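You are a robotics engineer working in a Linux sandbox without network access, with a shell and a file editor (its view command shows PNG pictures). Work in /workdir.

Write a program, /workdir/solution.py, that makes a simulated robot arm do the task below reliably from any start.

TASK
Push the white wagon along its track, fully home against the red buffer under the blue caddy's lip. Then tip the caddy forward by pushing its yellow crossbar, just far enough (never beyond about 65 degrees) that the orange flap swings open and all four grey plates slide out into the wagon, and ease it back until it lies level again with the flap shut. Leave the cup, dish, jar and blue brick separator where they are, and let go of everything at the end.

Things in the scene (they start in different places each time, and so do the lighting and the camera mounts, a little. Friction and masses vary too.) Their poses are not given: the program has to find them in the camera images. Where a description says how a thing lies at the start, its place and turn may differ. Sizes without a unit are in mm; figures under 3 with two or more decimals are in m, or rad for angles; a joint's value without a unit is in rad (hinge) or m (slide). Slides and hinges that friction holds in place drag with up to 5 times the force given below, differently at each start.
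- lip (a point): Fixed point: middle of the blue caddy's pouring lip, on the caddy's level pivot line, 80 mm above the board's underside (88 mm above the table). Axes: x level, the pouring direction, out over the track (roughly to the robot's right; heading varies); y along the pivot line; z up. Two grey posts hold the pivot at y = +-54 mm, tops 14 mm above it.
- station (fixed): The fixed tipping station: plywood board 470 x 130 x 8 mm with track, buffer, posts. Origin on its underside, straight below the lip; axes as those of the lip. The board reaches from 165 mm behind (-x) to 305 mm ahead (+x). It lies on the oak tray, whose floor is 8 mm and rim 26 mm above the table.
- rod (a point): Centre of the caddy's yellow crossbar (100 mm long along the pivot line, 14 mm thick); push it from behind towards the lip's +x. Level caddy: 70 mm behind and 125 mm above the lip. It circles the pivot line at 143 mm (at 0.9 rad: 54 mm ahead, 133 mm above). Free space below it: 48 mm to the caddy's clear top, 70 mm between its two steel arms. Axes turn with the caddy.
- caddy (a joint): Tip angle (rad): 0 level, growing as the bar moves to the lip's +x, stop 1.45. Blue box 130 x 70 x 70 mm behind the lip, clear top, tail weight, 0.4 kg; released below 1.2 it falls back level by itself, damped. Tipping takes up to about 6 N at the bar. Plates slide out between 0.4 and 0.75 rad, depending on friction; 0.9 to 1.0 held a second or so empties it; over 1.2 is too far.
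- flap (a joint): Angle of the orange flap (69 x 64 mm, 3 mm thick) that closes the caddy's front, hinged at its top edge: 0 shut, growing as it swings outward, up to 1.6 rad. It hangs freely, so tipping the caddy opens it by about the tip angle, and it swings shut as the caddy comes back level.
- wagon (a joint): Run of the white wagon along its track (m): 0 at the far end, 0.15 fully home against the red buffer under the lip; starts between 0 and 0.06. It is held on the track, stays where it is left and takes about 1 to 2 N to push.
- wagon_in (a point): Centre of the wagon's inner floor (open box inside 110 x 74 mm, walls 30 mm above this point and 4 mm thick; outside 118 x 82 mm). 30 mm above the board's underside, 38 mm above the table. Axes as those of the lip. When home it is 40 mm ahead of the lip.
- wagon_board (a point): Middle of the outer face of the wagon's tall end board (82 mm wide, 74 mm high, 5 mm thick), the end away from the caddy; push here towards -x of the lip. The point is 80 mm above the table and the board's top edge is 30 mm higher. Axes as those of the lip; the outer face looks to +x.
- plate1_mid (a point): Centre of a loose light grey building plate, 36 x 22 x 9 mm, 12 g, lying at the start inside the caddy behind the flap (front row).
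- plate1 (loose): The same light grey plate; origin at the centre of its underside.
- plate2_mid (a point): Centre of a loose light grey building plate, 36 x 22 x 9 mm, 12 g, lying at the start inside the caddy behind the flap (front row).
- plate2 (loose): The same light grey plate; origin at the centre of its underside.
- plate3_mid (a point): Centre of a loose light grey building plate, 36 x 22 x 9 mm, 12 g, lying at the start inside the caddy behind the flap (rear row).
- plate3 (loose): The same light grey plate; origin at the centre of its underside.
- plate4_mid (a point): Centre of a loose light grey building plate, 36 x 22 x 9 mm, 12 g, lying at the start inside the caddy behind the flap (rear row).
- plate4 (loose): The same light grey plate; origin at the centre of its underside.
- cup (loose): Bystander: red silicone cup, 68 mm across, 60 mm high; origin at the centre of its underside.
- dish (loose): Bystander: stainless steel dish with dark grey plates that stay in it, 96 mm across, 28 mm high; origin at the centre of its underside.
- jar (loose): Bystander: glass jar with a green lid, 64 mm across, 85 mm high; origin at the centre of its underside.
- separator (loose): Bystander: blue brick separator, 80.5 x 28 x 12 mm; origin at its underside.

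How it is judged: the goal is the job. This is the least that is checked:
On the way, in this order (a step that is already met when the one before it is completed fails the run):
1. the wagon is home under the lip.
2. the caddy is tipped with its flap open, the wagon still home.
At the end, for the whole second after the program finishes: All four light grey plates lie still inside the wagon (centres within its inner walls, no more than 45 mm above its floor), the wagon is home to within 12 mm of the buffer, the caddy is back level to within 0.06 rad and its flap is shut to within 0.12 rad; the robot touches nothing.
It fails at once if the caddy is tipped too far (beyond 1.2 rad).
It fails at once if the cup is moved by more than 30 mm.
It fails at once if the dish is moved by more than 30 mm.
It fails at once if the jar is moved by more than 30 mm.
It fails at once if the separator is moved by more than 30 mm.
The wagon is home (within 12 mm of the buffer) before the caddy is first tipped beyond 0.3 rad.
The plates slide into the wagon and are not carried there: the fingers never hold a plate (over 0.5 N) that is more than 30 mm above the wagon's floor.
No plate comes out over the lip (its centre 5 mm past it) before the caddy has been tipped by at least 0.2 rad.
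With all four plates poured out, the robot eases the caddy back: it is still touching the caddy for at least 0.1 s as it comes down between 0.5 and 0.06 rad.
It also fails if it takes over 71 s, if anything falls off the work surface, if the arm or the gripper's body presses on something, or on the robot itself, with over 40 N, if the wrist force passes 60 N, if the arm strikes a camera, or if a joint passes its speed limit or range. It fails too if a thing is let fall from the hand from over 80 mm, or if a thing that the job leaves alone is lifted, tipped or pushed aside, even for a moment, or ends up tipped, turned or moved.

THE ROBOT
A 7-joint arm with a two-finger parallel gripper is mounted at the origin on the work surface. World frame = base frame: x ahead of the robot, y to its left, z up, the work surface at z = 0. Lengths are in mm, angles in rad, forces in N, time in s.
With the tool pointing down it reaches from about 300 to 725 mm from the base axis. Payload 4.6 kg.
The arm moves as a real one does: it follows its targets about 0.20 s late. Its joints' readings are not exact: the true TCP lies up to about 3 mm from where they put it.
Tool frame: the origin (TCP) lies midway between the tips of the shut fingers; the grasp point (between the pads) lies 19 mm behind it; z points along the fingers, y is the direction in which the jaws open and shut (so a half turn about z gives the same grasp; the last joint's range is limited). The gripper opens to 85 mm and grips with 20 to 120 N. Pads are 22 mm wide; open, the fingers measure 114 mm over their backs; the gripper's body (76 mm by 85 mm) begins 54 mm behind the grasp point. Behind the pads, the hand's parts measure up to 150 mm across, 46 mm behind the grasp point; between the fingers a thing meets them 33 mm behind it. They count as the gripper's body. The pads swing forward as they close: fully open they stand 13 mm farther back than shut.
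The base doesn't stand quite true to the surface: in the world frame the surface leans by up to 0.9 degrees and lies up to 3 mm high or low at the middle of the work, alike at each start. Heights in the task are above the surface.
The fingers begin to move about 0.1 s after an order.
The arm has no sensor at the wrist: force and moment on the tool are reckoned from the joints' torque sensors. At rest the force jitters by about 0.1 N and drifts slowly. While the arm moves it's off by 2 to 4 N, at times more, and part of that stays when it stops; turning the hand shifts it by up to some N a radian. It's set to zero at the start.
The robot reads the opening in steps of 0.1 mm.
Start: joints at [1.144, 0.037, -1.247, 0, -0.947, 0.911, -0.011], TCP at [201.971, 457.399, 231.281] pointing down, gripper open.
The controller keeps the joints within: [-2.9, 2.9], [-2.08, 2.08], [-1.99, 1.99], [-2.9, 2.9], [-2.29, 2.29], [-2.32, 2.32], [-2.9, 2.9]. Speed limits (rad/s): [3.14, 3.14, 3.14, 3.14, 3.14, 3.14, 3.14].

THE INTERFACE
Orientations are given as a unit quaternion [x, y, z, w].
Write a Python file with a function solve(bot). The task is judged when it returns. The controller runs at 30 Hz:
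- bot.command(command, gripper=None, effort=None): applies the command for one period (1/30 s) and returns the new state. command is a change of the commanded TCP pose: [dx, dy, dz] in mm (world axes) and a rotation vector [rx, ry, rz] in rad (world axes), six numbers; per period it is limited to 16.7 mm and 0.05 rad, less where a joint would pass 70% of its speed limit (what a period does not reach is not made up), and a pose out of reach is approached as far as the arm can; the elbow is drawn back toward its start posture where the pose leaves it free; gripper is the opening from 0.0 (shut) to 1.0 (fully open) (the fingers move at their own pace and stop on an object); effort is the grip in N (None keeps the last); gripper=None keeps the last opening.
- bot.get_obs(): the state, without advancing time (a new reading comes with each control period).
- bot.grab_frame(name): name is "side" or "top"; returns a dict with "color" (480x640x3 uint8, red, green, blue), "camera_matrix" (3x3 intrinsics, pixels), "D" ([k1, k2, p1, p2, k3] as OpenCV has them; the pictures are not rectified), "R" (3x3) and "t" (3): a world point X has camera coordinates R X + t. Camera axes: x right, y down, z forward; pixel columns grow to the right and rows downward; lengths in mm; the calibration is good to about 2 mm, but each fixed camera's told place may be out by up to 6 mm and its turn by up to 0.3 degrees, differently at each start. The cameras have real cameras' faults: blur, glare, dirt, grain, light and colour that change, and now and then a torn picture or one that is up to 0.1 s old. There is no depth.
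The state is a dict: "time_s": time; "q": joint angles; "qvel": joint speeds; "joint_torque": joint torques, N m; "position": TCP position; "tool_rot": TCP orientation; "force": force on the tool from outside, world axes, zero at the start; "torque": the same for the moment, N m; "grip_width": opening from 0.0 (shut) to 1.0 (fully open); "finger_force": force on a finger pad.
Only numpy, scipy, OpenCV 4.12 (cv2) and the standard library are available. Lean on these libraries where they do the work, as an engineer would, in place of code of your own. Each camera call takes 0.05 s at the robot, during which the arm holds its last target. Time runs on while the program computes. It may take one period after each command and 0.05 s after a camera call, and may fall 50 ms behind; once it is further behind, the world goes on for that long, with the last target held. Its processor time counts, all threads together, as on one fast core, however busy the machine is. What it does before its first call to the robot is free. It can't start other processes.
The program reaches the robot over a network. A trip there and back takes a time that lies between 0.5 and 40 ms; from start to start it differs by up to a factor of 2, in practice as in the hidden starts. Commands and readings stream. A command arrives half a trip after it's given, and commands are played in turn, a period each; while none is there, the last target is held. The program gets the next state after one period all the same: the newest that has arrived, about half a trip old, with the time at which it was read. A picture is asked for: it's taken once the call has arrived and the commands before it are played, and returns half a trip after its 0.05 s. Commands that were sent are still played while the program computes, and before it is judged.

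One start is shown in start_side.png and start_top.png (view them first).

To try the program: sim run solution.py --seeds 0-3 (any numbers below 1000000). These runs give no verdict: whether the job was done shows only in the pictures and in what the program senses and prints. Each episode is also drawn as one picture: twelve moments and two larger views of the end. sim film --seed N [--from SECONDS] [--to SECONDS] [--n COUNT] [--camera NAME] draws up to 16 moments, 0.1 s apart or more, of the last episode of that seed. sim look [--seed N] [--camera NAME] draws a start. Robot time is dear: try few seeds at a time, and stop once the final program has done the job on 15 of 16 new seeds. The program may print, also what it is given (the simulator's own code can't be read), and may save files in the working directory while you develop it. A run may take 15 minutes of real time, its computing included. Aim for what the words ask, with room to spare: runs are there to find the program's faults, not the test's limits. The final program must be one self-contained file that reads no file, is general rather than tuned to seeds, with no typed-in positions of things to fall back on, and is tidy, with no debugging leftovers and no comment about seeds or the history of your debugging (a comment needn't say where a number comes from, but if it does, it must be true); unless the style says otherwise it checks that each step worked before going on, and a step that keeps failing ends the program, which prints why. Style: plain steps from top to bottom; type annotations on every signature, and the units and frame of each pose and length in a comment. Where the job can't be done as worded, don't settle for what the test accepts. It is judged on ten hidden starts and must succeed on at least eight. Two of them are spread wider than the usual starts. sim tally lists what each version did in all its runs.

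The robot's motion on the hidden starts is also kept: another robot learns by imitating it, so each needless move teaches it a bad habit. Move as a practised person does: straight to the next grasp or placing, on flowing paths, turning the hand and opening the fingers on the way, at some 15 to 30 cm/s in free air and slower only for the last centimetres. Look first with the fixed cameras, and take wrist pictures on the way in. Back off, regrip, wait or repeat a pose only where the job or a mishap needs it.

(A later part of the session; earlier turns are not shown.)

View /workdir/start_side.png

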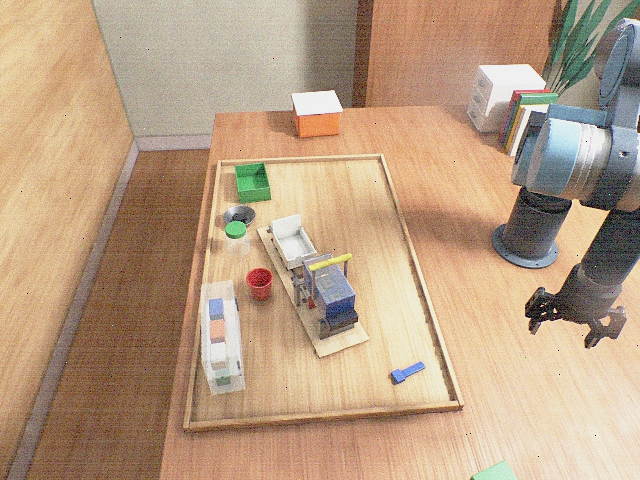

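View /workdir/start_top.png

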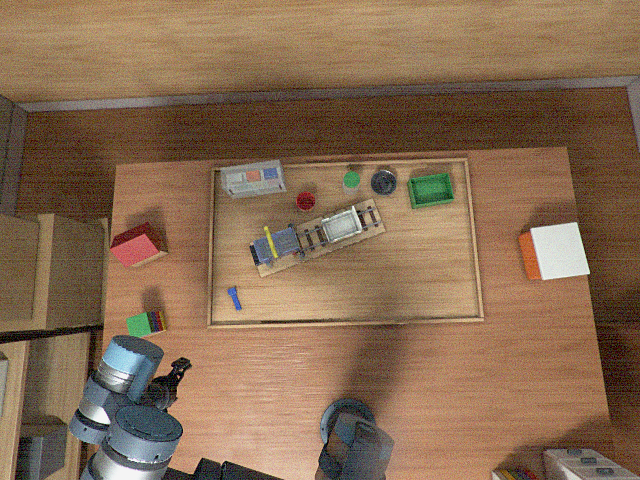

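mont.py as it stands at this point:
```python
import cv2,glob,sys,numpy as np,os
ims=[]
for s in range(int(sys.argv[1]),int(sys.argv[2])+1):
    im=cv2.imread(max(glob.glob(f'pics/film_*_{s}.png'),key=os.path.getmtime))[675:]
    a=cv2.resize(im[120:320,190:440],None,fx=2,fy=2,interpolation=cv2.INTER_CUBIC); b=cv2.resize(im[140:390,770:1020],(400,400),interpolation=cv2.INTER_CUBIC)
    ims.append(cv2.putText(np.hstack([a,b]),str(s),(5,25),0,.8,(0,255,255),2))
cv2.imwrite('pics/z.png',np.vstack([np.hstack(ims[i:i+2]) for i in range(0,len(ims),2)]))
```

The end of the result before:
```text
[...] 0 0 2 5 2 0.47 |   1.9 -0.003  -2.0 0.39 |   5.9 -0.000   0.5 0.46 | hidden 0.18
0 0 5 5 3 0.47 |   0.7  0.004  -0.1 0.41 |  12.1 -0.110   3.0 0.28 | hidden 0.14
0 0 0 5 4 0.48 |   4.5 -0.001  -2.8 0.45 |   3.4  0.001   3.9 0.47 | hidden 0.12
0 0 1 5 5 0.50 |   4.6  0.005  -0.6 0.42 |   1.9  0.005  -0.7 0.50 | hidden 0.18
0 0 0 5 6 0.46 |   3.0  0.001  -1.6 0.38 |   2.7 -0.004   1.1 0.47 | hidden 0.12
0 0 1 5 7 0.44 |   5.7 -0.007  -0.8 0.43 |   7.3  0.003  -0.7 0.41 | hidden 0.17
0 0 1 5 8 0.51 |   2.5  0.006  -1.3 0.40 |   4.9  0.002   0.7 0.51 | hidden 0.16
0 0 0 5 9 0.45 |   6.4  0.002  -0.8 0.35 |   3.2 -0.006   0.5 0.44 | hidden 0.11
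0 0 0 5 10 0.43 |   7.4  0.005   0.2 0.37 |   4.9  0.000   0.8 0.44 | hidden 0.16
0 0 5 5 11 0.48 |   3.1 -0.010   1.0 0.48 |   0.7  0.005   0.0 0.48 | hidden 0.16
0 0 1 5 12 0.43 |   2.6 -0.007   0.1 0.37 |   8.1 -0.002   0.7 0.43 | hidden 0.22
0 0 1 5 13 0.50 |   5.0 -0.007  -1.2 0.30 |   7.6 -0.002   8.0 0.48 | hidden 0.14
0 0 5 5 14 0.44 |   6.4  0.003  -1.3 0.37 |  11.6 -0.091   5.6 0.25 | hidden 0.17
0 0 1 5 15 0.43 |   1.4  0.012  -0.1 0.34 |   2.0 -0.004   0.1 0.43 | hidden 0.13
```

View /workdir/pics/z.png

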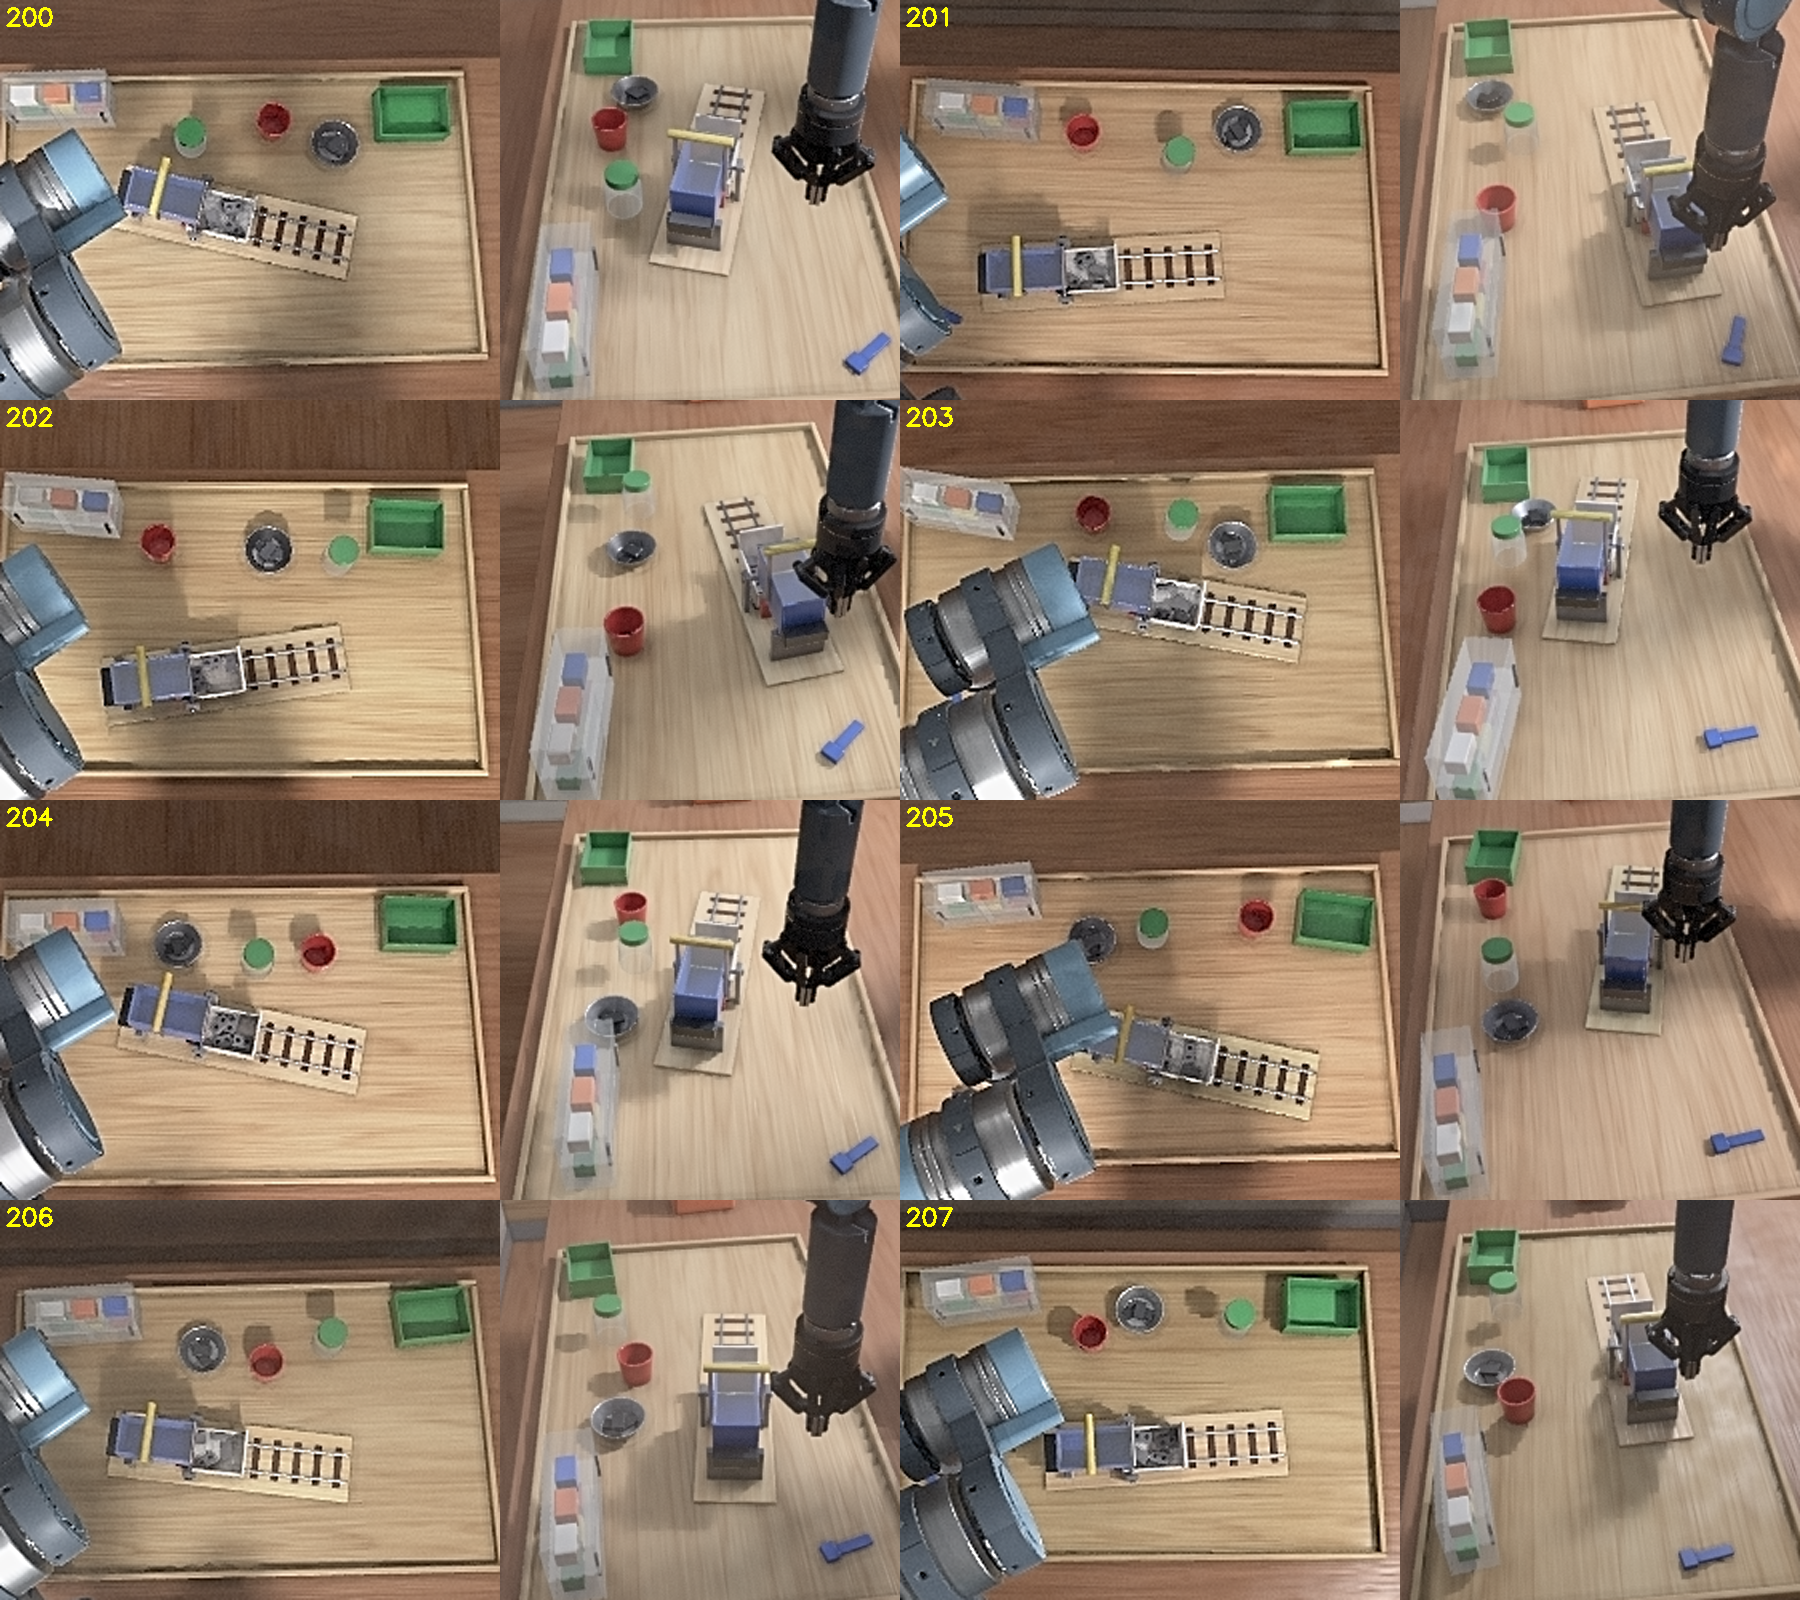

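```bash
cd /workdir; sed -n 1,62p solution.py; sed -n '/the steps/,$p' solution.py; awk 'length>115' solution.py; sim run solution.py --seeds 300-307 | grep -v -E "drawn|printed"; python3 mont.py 300 307; cp pics/z.png pics/a.png;  sim run solution.py --seeds 308-315 | grep -v -E "drawn|printed"; python3 mont.py 308 315
```

View /workdir/pics/a.png

View /workdir/pics/z.png

```text
"""Push the wagon home, tip the caddy to pour the plates into it, and ease the caddy back.

Lengths are in mm, angles in rad, forces in N, times in s.
World frame: the robot's base. Lip frame: origin at the middle of the caddy's lip,
x along the track away from the caddy, y along the pivot line, z up.
"""
import itertools
from dataclasses import dataclass, replace
from typing import Any, Iterator

import cv2
import numpy as np
from numpy.typing import ArrayLike
from scipy import optimize
from scipy.spatial.transform import Rotation

Array = np.ndarray
Box = tuple[ArrayLike, ArrayLike]  # lowest and highest corner, mm, lip frame
Leg = tuple[Array, float, float]  # end point (mm, world frame), speed (mm/s), corner rounding (mm)

PERIOD = 1 / 30  # s
CAMERAS = ("side", "top")

# The station (mm, lip frame unless noted).
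LIP_HEIGHT = 88.0  # above the table
ROD = np.array([-70.0, 0.0, 125.0])  # crossbar's centre, caddy level
ROD_RADIUS = 7.0
CADDY_TOP = 70.0  # z
BOARD_HOME = 100.0  # x of the outer face of the wagon's end board, wagon home
HOME_TOLERANCE = 12.0  # from the buffer
BOARD_PUSH = -8.0  # z of the end board's push point
BASE_BOXES: list[Box] = [
    ((-165, -65, -80), (305, 65, -72)),  # plywood board
    *(((x - 6.5, -39, -72), (x + 6.5, 39, -69)) for x in range(40, 281, 40)),  # sleepers
]
CADDY_BOXES: list[Box] = [  # caddy level
    ((-130, -37, -2), (0, 37, 70)),  # blue box
    ((-75.5, -50, 119.5), (-64.5, 50, 130.5)),  # crossbar
]
WAGON_BOXES: list[Box] = [  # wagon home
    ((-19, -41, -54), (99, 41, -20)),  # body
    ((95, -41, -20), (100, 41, 22)),  # end board
]

# The hand and its motion.
FINGER_HALF = 11.0  # mm from the TCP to the side of the fingers that pushes
HOME_X = BOARD_HOME + FINGER_HALF  # mm, lip frame: the TCP's x with the wagon pushed home
OVER_ROD = ROD[2] + 40.0  # mm, lip frame: the TCP's z when crossing over the crossbar
ROD_OVERLAP = 24.0  # mm that the fingertips reach below the level crossbar's centre
CLEARANCE = 20.0  # mm kept from a thing before touching it
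SIGHT_ERROR = 14.0  # mm that a thing may lie from where it is seen
UPRIGHT_REACH = 715.0  # mm from the base axis; beyond this the hand leans outward
TRAVEL, PUSH, TOUCH, CREEP = 270.0, 130.0, 50.0, 18.0  # mm/s
TIP, LOWER, GENTLE = 85.0, 60.0, 30.0  # mm/s at the crossbar: up, down, and near the top
ACCELERATION = 600.0  # mm/s^2
STOP_FORCE = 7.0  # N of added resistance which says that the pushed thing has met a stop
FORCE_LIMIT = 35.0  # N
POUR_ANGLE = 0.94  # rad
SLIDE_ANGLE = 0.75  # rad by which the plates slide, whatever their friction
POUR_TIME = 1.2  # s


# ---------------------------------------------------------------- the steps

def locate_station(bot: Any) -> tuple[Station, list[View]]:
    """Find the station and its wagon; also returns the corrected side and top views."""
    for _ in range(3):
        views = [look(bot, camera) for camera in CAMERAS]
        for centre, heading in caddy_candidates(views):
            station, corrected, match = fit_station(views, centre, heading)
            if match > 0.3:
                return station, corrected
    raise StepFailed("the station was not recognised in the pictures")


def push_wagon_home(arm: Arm, station: Station) -> Station:
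    """Push the end board until the buffer is felt; returns the station as placed by that touch."""
    at = station.to_world
    contact = HOME_X + station.gap  # mm, lip frame: the TCP's x on meeting the end board
    above = at([contact + CLEARANCE + 5, 0, CADDY_TOP])
    start_x = station.to_lip(arm.target)[0]
    past_caddy = arm.target + (above - arm.target) * np.clip((60 - start_x) / (contact - start_x), 0.3, 0.75)
    past_caddy[2] = station.lip[2] + OVER_ROD
    legs = [(past_caddy, TRAVEL, 120.0),
            (above, TRAVEL, 60.0),
            (at([contact + CLEARANCE, 0, BOARD_PUSH]), TRAVEL, 18.0),
            (at([contact - 8, 0, BOARD_PUSH]), TOUCH, 0.0),
            (at([HOME_X + SIGHT_ERROR, 0, BOARD_PUSH]), PUSH, 0.0),
            (at([HOME_X - SIGHT_ERROR - 6, 0, BOARD_PUSH]), CREEP, 0.0)]
    turn = pushing_orientation(station) * Rotation.from_quat(arm.state["tool_rot"]).inv()
    drag: list[float] = []  # N along the track while the wagon rolls
    for _ in arm.follow(legs, turn.as_rotvec()):
        x, _, z = station.to_lip(arm.position)
        force = float(station.axes[:, 0] @ arm.state["force"])
        if z > BOARD_PUSH + 10 or x > HOME_X + 50:
            continue
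        if x > HOME_X + SIGHT_ERROR:
            drag.append(force)
        elif drag and force > np.median(drag) + STOP_FORCE:
            arm.step(at([x + 2, 0, BOARD_PUSH]))
            return replace(station, lip=at([x - HOME_X, 0, 0]), gap=0.0)
    raise StepFailed("the wagon did not meet the buffer where it should")


def way_over_rod(station: Station) -> list[Leg]:
    """From the wagon's end board, up over the crossbar."""
    at = station.to_world
    return [(at([HOME_X + 12, 0, BOARD_PUSH + 6]), PUSH, 10.0),
            (at([HOME_X + 10, 0, CADDY_TOP]), TRAVEL, 40.0),
            (at([ROD[0] + 50, 0, OVER_ROD]), TRAVEL, 50.0)]


def tip_caddy(arm: Arm, station: Station, lead_in: list[Leg]) -> float:
    """Come down behind the crossbar and push it round, ever slower; returns the angle held.

    The push ends early if the hanging flap comes down on the heap of poured plates.
    """
    at = station.to_world
    ready = behind_rod(0.0) - [CLEARANCE, 0, 0]  # mm, lip frame
    angles = np.linspace(0.15, POUR_ANGLE, 9)
    speeds = np.interp(angles, [0.5, POUR_ANGLE], [TIP, GENTLE])
    legs = [*lead_in,
            (at([ready[0], 0, OVER_ROD]), TRAVEL, 30.0),
            (at(ready), PUSH, 15.0),
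            (at(behind_rod(0.0)), TOUCH, 3.0),
            (at(behind_rod(0.05)), TOUCH, 3.0),
            *((at(behind_rod(angle)), speed, 10.0) for angle, speed in zip(angles, speeds))]
    arc_x = [behind_rod(angle)[0] for angle in angles]  # mm, lip frame
    behind_bar, least = False, np.inf
    for _ in arm.follow(legs):
        x = station.to_lip(arm.position)[0]
        behind_bar |= x < ROD[0]
        angle = float(np.interp(x, arc_x, angles))
        if behind_bar and angle > 0.6:
            resistance = -float(station.axes[:, 0] @ arm.state["force"])
            least = min(least, resistance)
            if resistance > least + STOP_FORCE:
                angle -= 0.01
                arm.step(at(behind_rod(angle)))
                return angle
    return POUR_ANGLE


def watch_pour(bot: Any, arm: Arm, station: Station, side: View) -> float:
    """Hold the caddy while the plates slide out; returns its angle as the side camera sees it."""
    until = arm.state["time_s"] + POUR_TIME
    arm.hold(0.4)
    angle = caddy_angle([EdgeMap(look(bot, "side", side.shift))], station)
    while arm.state["time_s"] < until:
        arm.hold(PERIOD)
    return angle


def ease_back(arm: Arm, station: Station, held: float) -> None:
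    """Let the caddy down on the fingers from the angle held, then draw the hand out of the top camera's way."""
    at = station.to_world
    free = behind_rod(0.0) - [CLEARANCE, 0, 0]  # mm, lip frame
    away = at([ROD[0] - 170, 0, OVER_ROD])
    away[0] = min(away[0], 500.0)  # mm, world frame: well within reach
    angles = np.linspace(held, 0.1, 9)[1:]
    speeds = np.interp(angles, [0.3, POUR_ANGLE], [LOWER, GENTLE])  # the damped caddy falls slowest at the top
    arm.move([*((at(behind_rod(angle)), speed, 10.0) for angle, speed in zip(angles, speeds)),
              (at(behind_rod(0.0)), TOUCH, 3.0),
              (at(free), TOUCH, 12.0),
              (at([free[0] - 30, 0, OVER_ROD - 15]), TRAVEL, 40.0),
              (away, TRAVEL, 0.0)])
    arm.hold(0.2)


def pour_fault(bot: Any, station: Station, before: list[View], tipped: float) -> str | None:
    """Why the pour should be repeated, if it should; fails if the wagon is no longer home."""
    after = [look(bot, camera, view.shift) for camera, view in zip(CAMERAS, before)]
    edge_maps = [EdgeMap(view) for view in after]
    gap, rest_angle = wagon_gap(edge_maps, station), caddy_angle(edge_maps, station)
    if gap > HOME_TOLERANCE:
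        raise StepFailed(f"the wagon stands {gap:.0f} mm from the buffer")
    if tipped < SLIDE_ANGLE:
        return f"the caddy tipped only {tipped:.2f} rad"
    if rest_angle > 0.05:
        return f"the caddy came back only to {rest_angle:.2f} rad"
    if wagon_shade(after[1], replace(station, gap=gap)) < wagon_shade(before[1], station) + 0.1:
        return "no plates are seen in the wagon"
    return None


def do_job(bot: Any) -> None:
    """Find the station, push the wagon home, and pour; a pour that went wrong is repeated once."""
    seen, views = locate_station(bot)
    arm = Arm(bot)
    felt = push_wagon_home(arm, seen)
    for lead_in in (way_over_rod(felt), []):
        held = tip_caddy(arm, felt, lead_in)
        tipped = watch_pour(bot, arm, seen, views[0])
        ease_back(arm, felt, held)
        fault = pour_fault(bot, seen, views, tipped)
        if fault is None:
            print(f"Done: wagon home and loaded, caddy tipped to {tipped:.2f} rad and level again.")
            return
        print(f"The pour went wrong: {fault}.")
    raise StepFailed("the pour went wrong twice")


def solve(bot: Any) -> None:
    """Do the job, or print why it was given up."""
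    try:
        do_job(bot)
    except StepFailed as failure:
        print(f"Stopped: {failure}.")
seed 300: ran (19.12 s, 0.45 s of it while the program computed)
  peaks (forces smoothed over 0.04 s; joint_speed as a share of its limit): {'wrist_N': 14.99, 'joint_speed': 0.28}
    Done: wagon home and loaded, caddy tipped to 0.92 rad and level again.
seed 301: ran (19.45 s, 0.58 s of it while the program computed)
  peaks (forces smoothed over 0.04 s; joint_speed as a share of its limit): {'wrist_N': 15.31, 'joint_speed': 0.32}
    Done: wagon home and loaded, caddy tipped to 0.90 rad and level again.
seed 302: ran (18.27 s, 0.62 s of it while the program computed)
  peaks (forces smoothed over 0.04 s; joint_speed as a share of its limit): {'wrist_N': 15.33, 'joint_speed': 0.31}
    Done: wagon home and loaded, caddy tipped to 0.92 rad and level again.
seed 303: ran (18.93 s, 0.49 s of it while the program computed)
  peaks (forces smoothed over 0.04 s; joint_speed as a share of its limit): {'wrist_N': 18.83, 'joint_speed': 0.29}
    Done: wagon home and loaded, caddy tipped to 0.90 rad and level again.
seed 304: ran (18.75 s, 0.47 s of it while the program computed)
  peaks (forces smoothed over 0.04 s; joint_speed as a share of its limit): {'wrist_N': 14.72, 'joint_speed': 0.29}
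    Done: wagon home and loaded, caddy tipped to 0.94 rad and level again.
seed 305: ran (19.38 s, 0.7 s of it while the program computed)
  peaks (forces smoothed over 0.04 s; joint_speed as a share of its limit): {'wrist_N': 14.93, 'joint_speed': 0.28}
    Done: wagon home and loaded, caddy tipped to 0.92 rad and level again.
seed 306: ran (26.72 s, 0.57 s of it while the program computed)
  peaks (forces smoothed over 0.04 s; joint_speed as a share of its limit): {'wrist_N': 14.06, 'joint_speed': 0.33}
    The pour went wrong: the caddy tipped only 0.66 rad.
    Done: wagon home and loaded, caddy tipped to 0.92 rad and level again.
seed 307: ran (18.85 s, 0.8 s of it while the program computed)
  peaks (forces smoothed over 0.04 s; joint_speed as a share of its limit): {'wrist_N': 18.02, 'joint_speed': 0.31}
    Done: wagon home and loaded, caddy tipped to 0.92 rad and level again.
8 run
seed 308: ran (19.18 s, 0.57 s of it while the program computed)
  peaks (forces smoothed over 0.04 s; joint_speed as a share of its limit): {'wrist_N': 14.2, 'joint_speed': 0.27}
    Done: wagon home and loaded, caddy tipped to 0.92 rad and level again.
seed 309: ran (18.87 s, 0.62 s of it while the program computed)
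  peaks (forces smoothed over 0.04 s; joint_speed as a share of its limit): {'wrist_N': 20.52, 'joint_speed': 0.32}
    Done: wagon home and loaded, caddy tipped to 0.92 rad and level again.
seed 310: ran (18.65 s, 0.64 s of it while the program computed)
  peaks (forces smoothed over 0.04 s; joint_speed as a share of its limit): {'wrist_N': 18.99, 'joint_speed': 0.3}
    Done: wagon home and loaded, caddy tipped to 0.90 rad and level again.
seed 311: ran (18.32 s, 0.6 s of it while the program computed)
  peaks (forces smoothed over 0.04 s; joint_speed as a share of its limit): {'wrist_N': 16.64, 'joint_speed': 0.3}
    Done: wagon home and loaded, caddy tipped to 0.92 rad and level again.
seed 312: ran (19.1 s, 0.67 s of it while the program computed)
  peaks (forces smoothed over 0.04 s; joint_speed as a share of its limit): {'wrist_N': 18.4, 'joint_speed': 0.24}
    Done: wagon home and loaded, caddy tipped to 0.92 rad and level again.
seed 313: ran (17.86 s, 0.47 s of it while the program computed)
  peaks (forces smoothed over 0.04 s; joint_speed as a share of its limit): {'wrist_N': 17.0, 'joint_speed': 0.29}
    Done: wagon home and loaded, caddy tipped to 0.90 rad and level again.
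seed 314: ran (18.6 s, 0.53 s of it while the program computed)
  peaks (forces smoothed over 0.04 s; joint_speed as a share of its limit): {'wrist_N': 15.68, 'joint_speed': 0.29}
    Done: wagon home and loaded, caddy tipped to 0.92 rad and level again.
seed 315: ran (18.67 s, 0.63 s of it while the program computed)
  peaks (forces smoothed over 0.04 s; joint_speed as a share of its limit): {'wrist_N': 15.83, 'joint_speed': 0.29}
    Done: wagon home and loaded, caddy tipped to 0.90 rad and level again.
8 run
```

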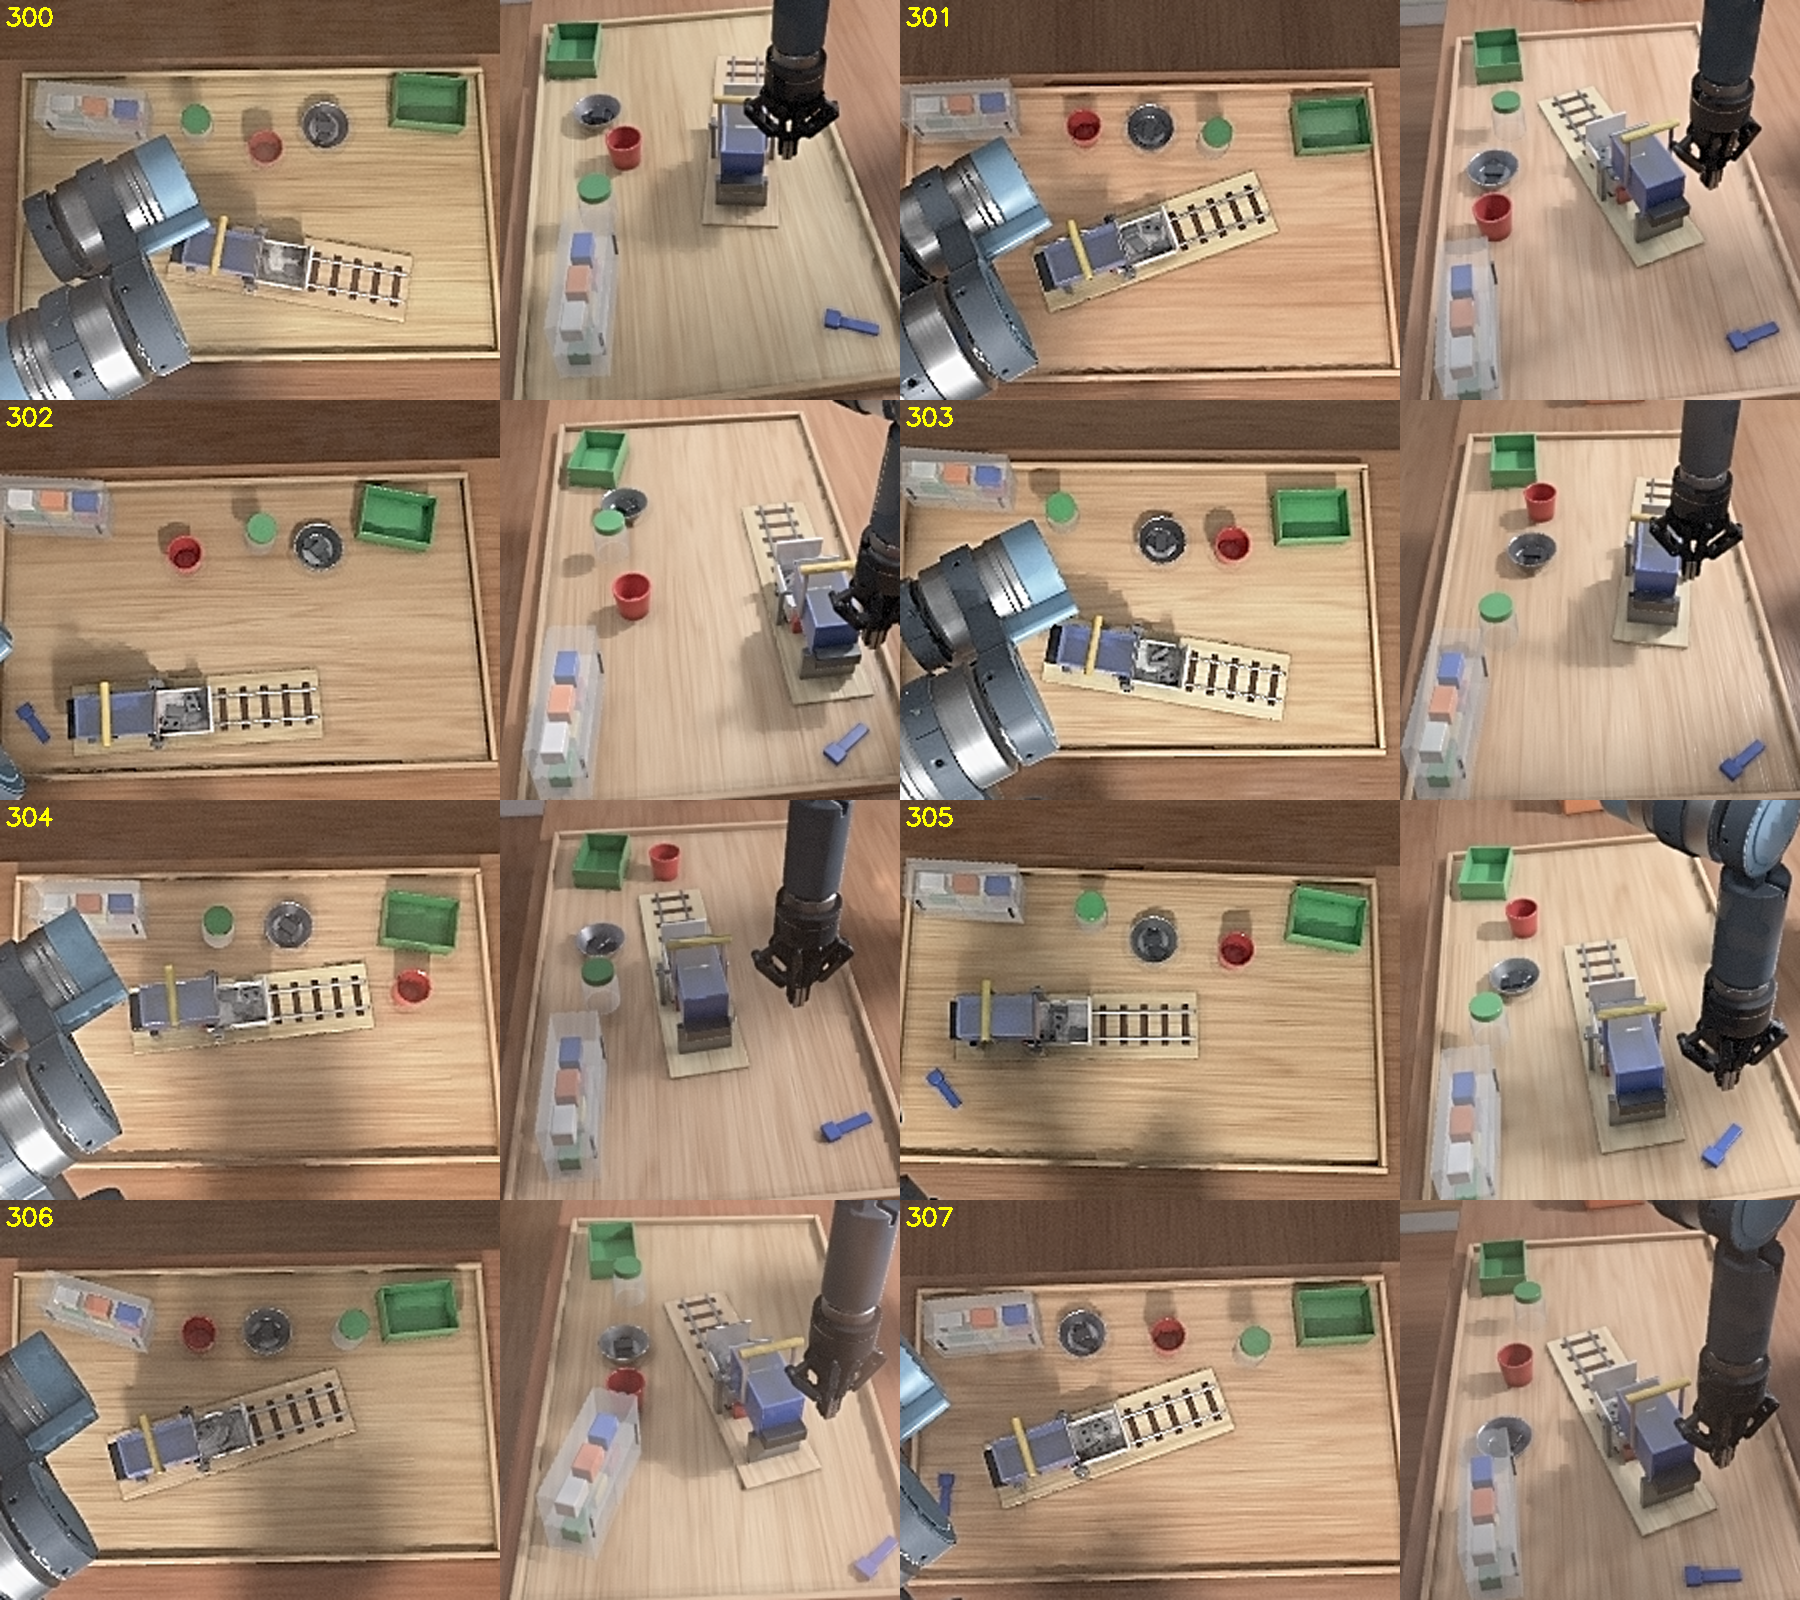

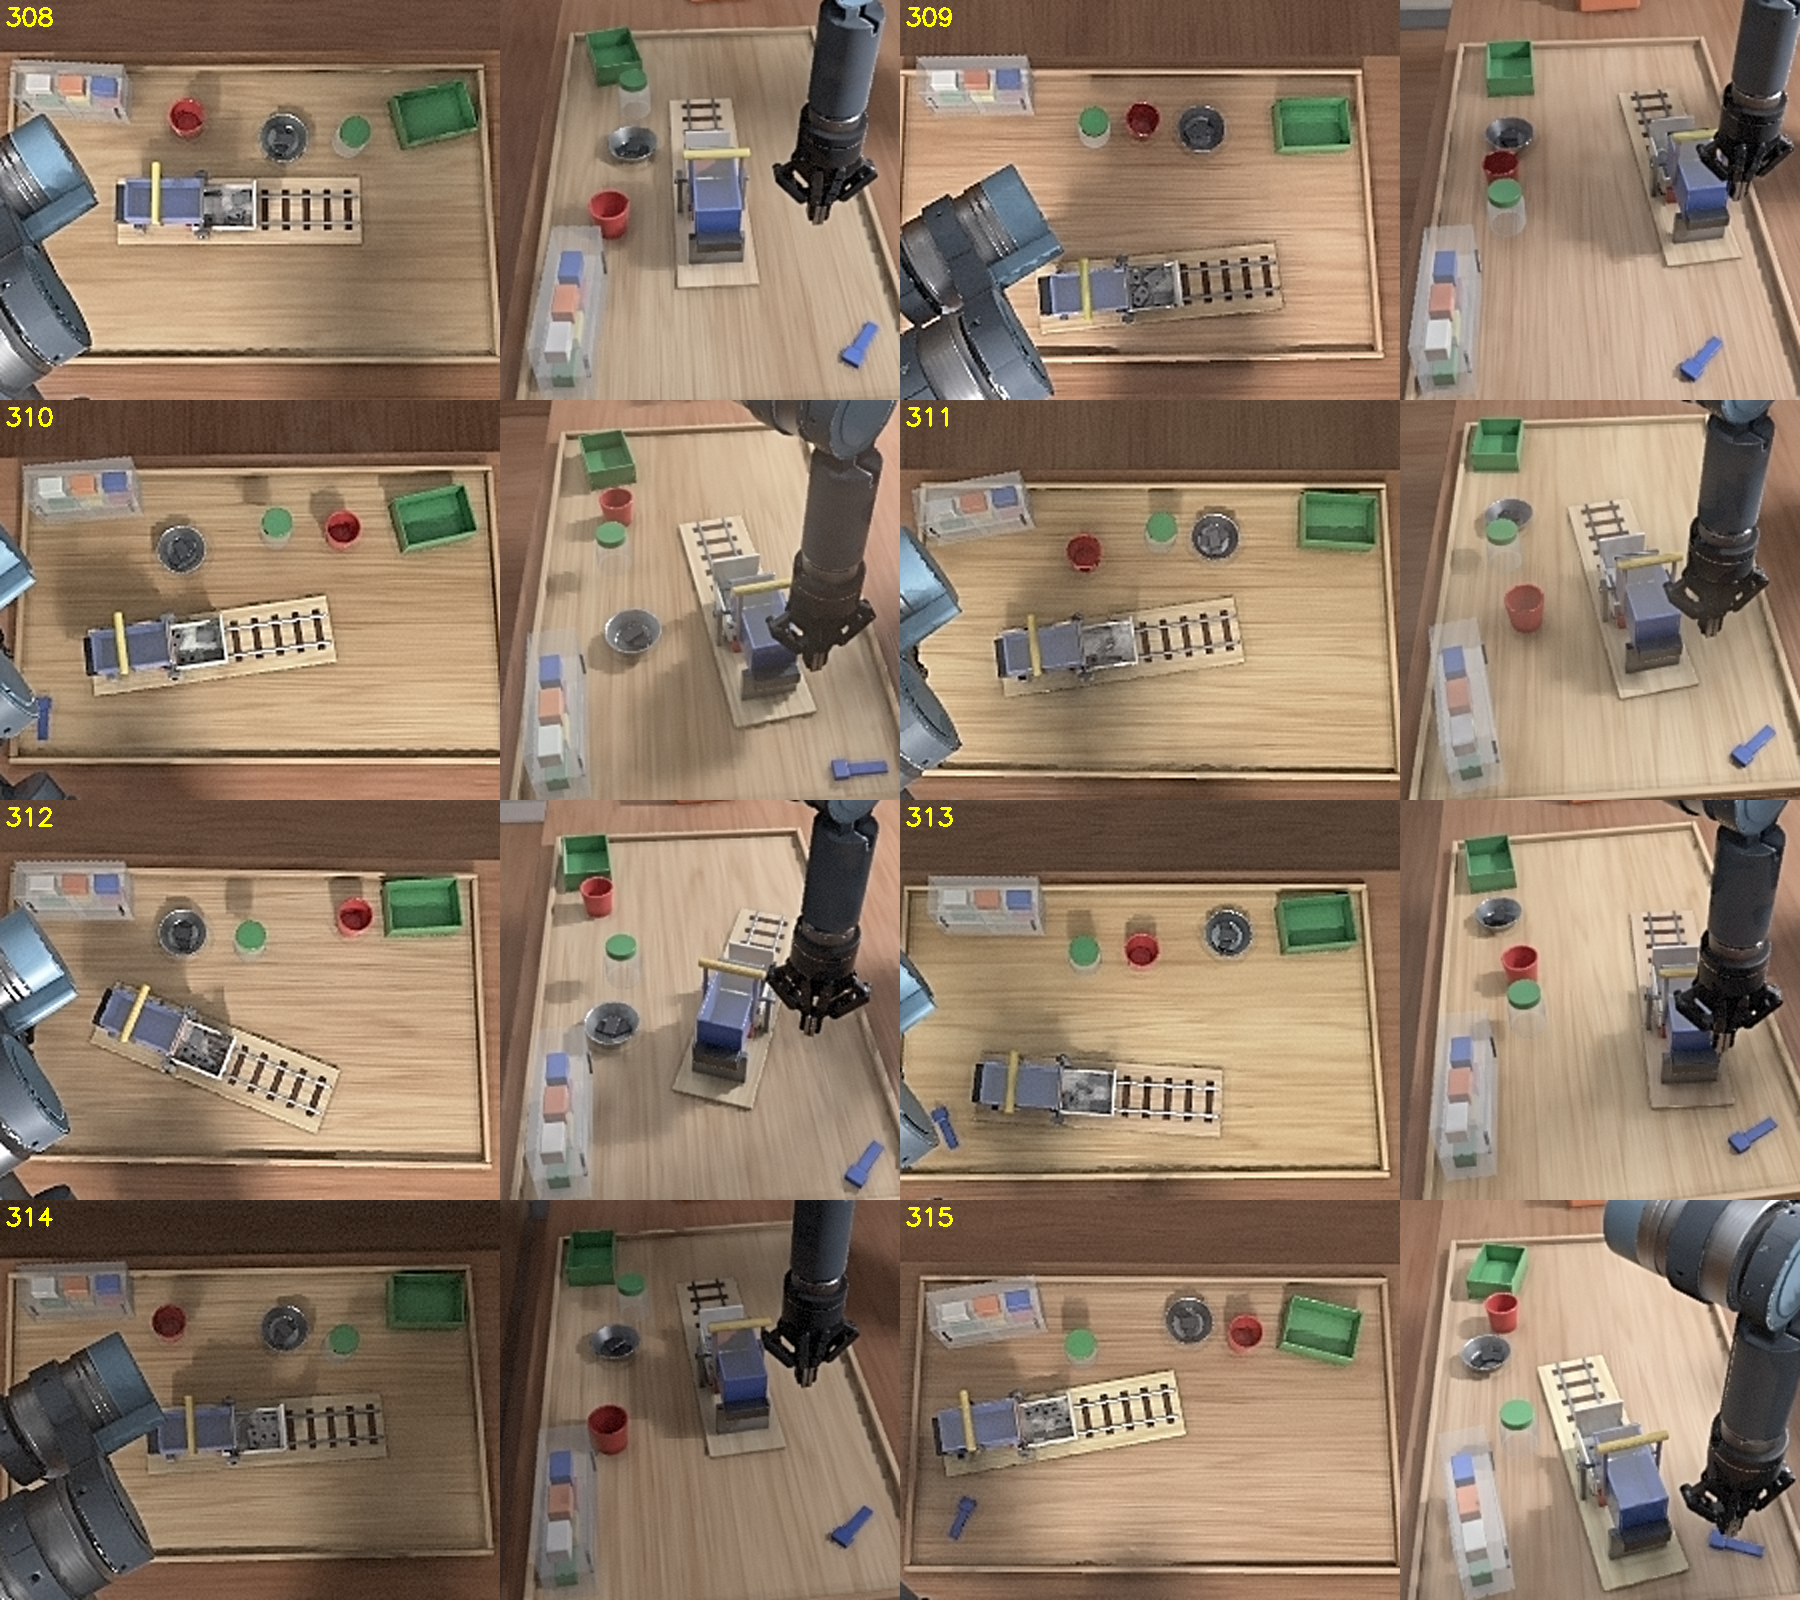

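```bash
cd /workdir; sim film --seed 306 --from 10 --to 14.5 --n 12 --camera side; sim film --seed 304 --from 0 --to 7 --n 8 --camera side; sim tally | tail -12
```

```text
picture: /workdir/pics/part_1_306.png
picture: /workdir/pics/part_2_304.png
version 1, grab.py: 16 runs, on seeds 0-15; peak wrist force 0 N, highest fall 0 mm, largest shift of a thing to be left alone 0 mm
version 2, dev.py: 2 runs, on seeds 0,14; peak wrist force 16 N, highest fall 21 mm, largest shift of a thing to be left alone 0 mm
version 3, reach.py: 1 runs, on seeds 0; peak wrist force 1 N, highest fall 0 mm, largest shift of a thing to be left alone 0 mm
version 4, dev.py: 6 runs, on seeds 1-2,6,9,11,13; peak wrist force 20 N, highest fall 22 mm, largest shift of a thing to be left alone 0 mm
version 5, dev.py: 8 runs, on seeds 100-107; peak wrist force 18 N, highest fall 22 mm, largest shift of a thing to be left alone 0 mm
version 6, neg.py: 1 runs, on seeds 3; peak wrist force 20 N, highest fall 0 mm, largest shift of a thing to be left alone 0 mm
version 7, lean.py: 1 runs, on seeds 14; peak wrist force 14 N, highest fall 21 mm, largest shift of a thing to be left alone 0 mm
version 8, solution.py: 8 runs, on seeds 200-207; peak wrist force 20 N, highest fall 23 mm, largest shift of a thing to be left alone 0 mm
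version 9, solution.py as it stands: 16 runs, on seeds 300-315; peak wrist force 20 N, highest fall 24 mm, largest shift of a thing to be left alone 0 mm
```

View /workdir/pics/part_1_306.png

View /workdir/pics/part_2_304.png

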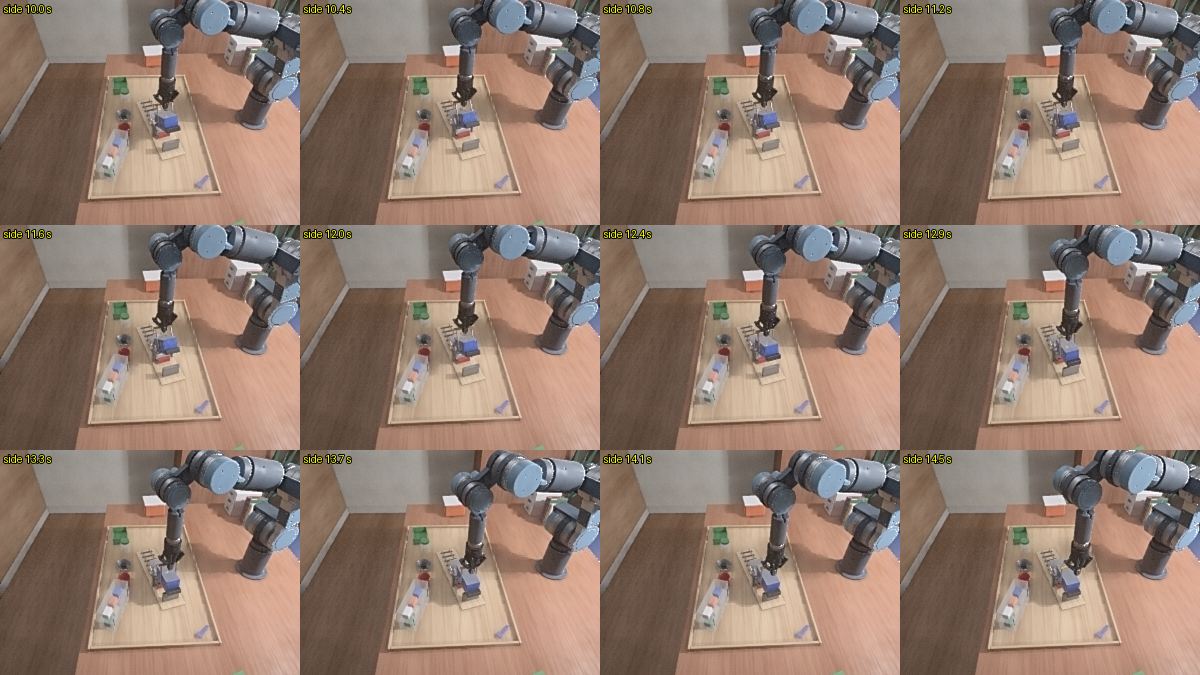

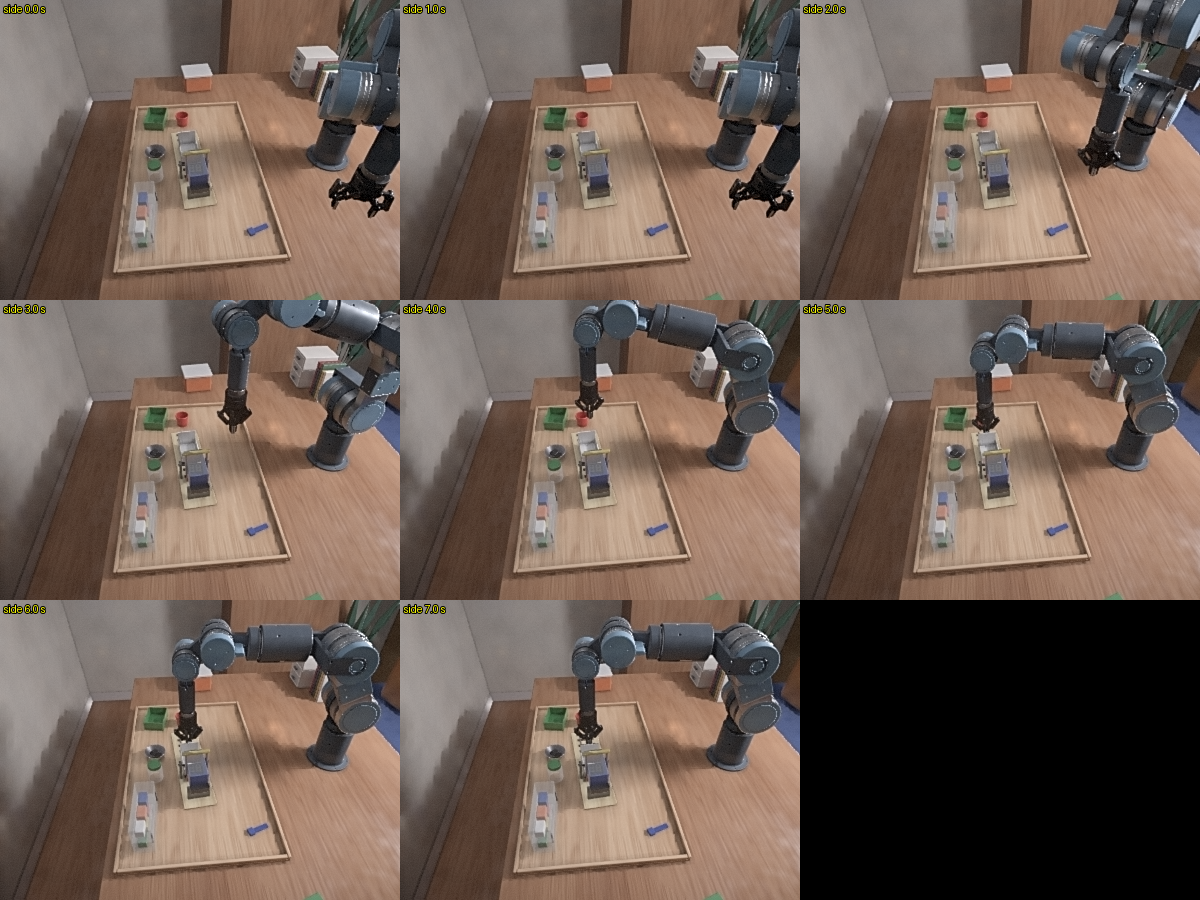

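```bash
cd /workdir; rm -rf data old __pycache__ t[1-8].py dev.py neg.py lean.py grab.py reach.py per.py ld.py pl.py ends.py mont.py wrap.txt; ls; sim tally | tail -1
```

```text
pics
solution.py
start_side.png
start_top.png
version 9, solution.py as it stands: 16 runs, on seeds 300-315; peak wrist force 20 N, highest fall 24 mm, largest shift of a thing to be left alone 0 mm
```

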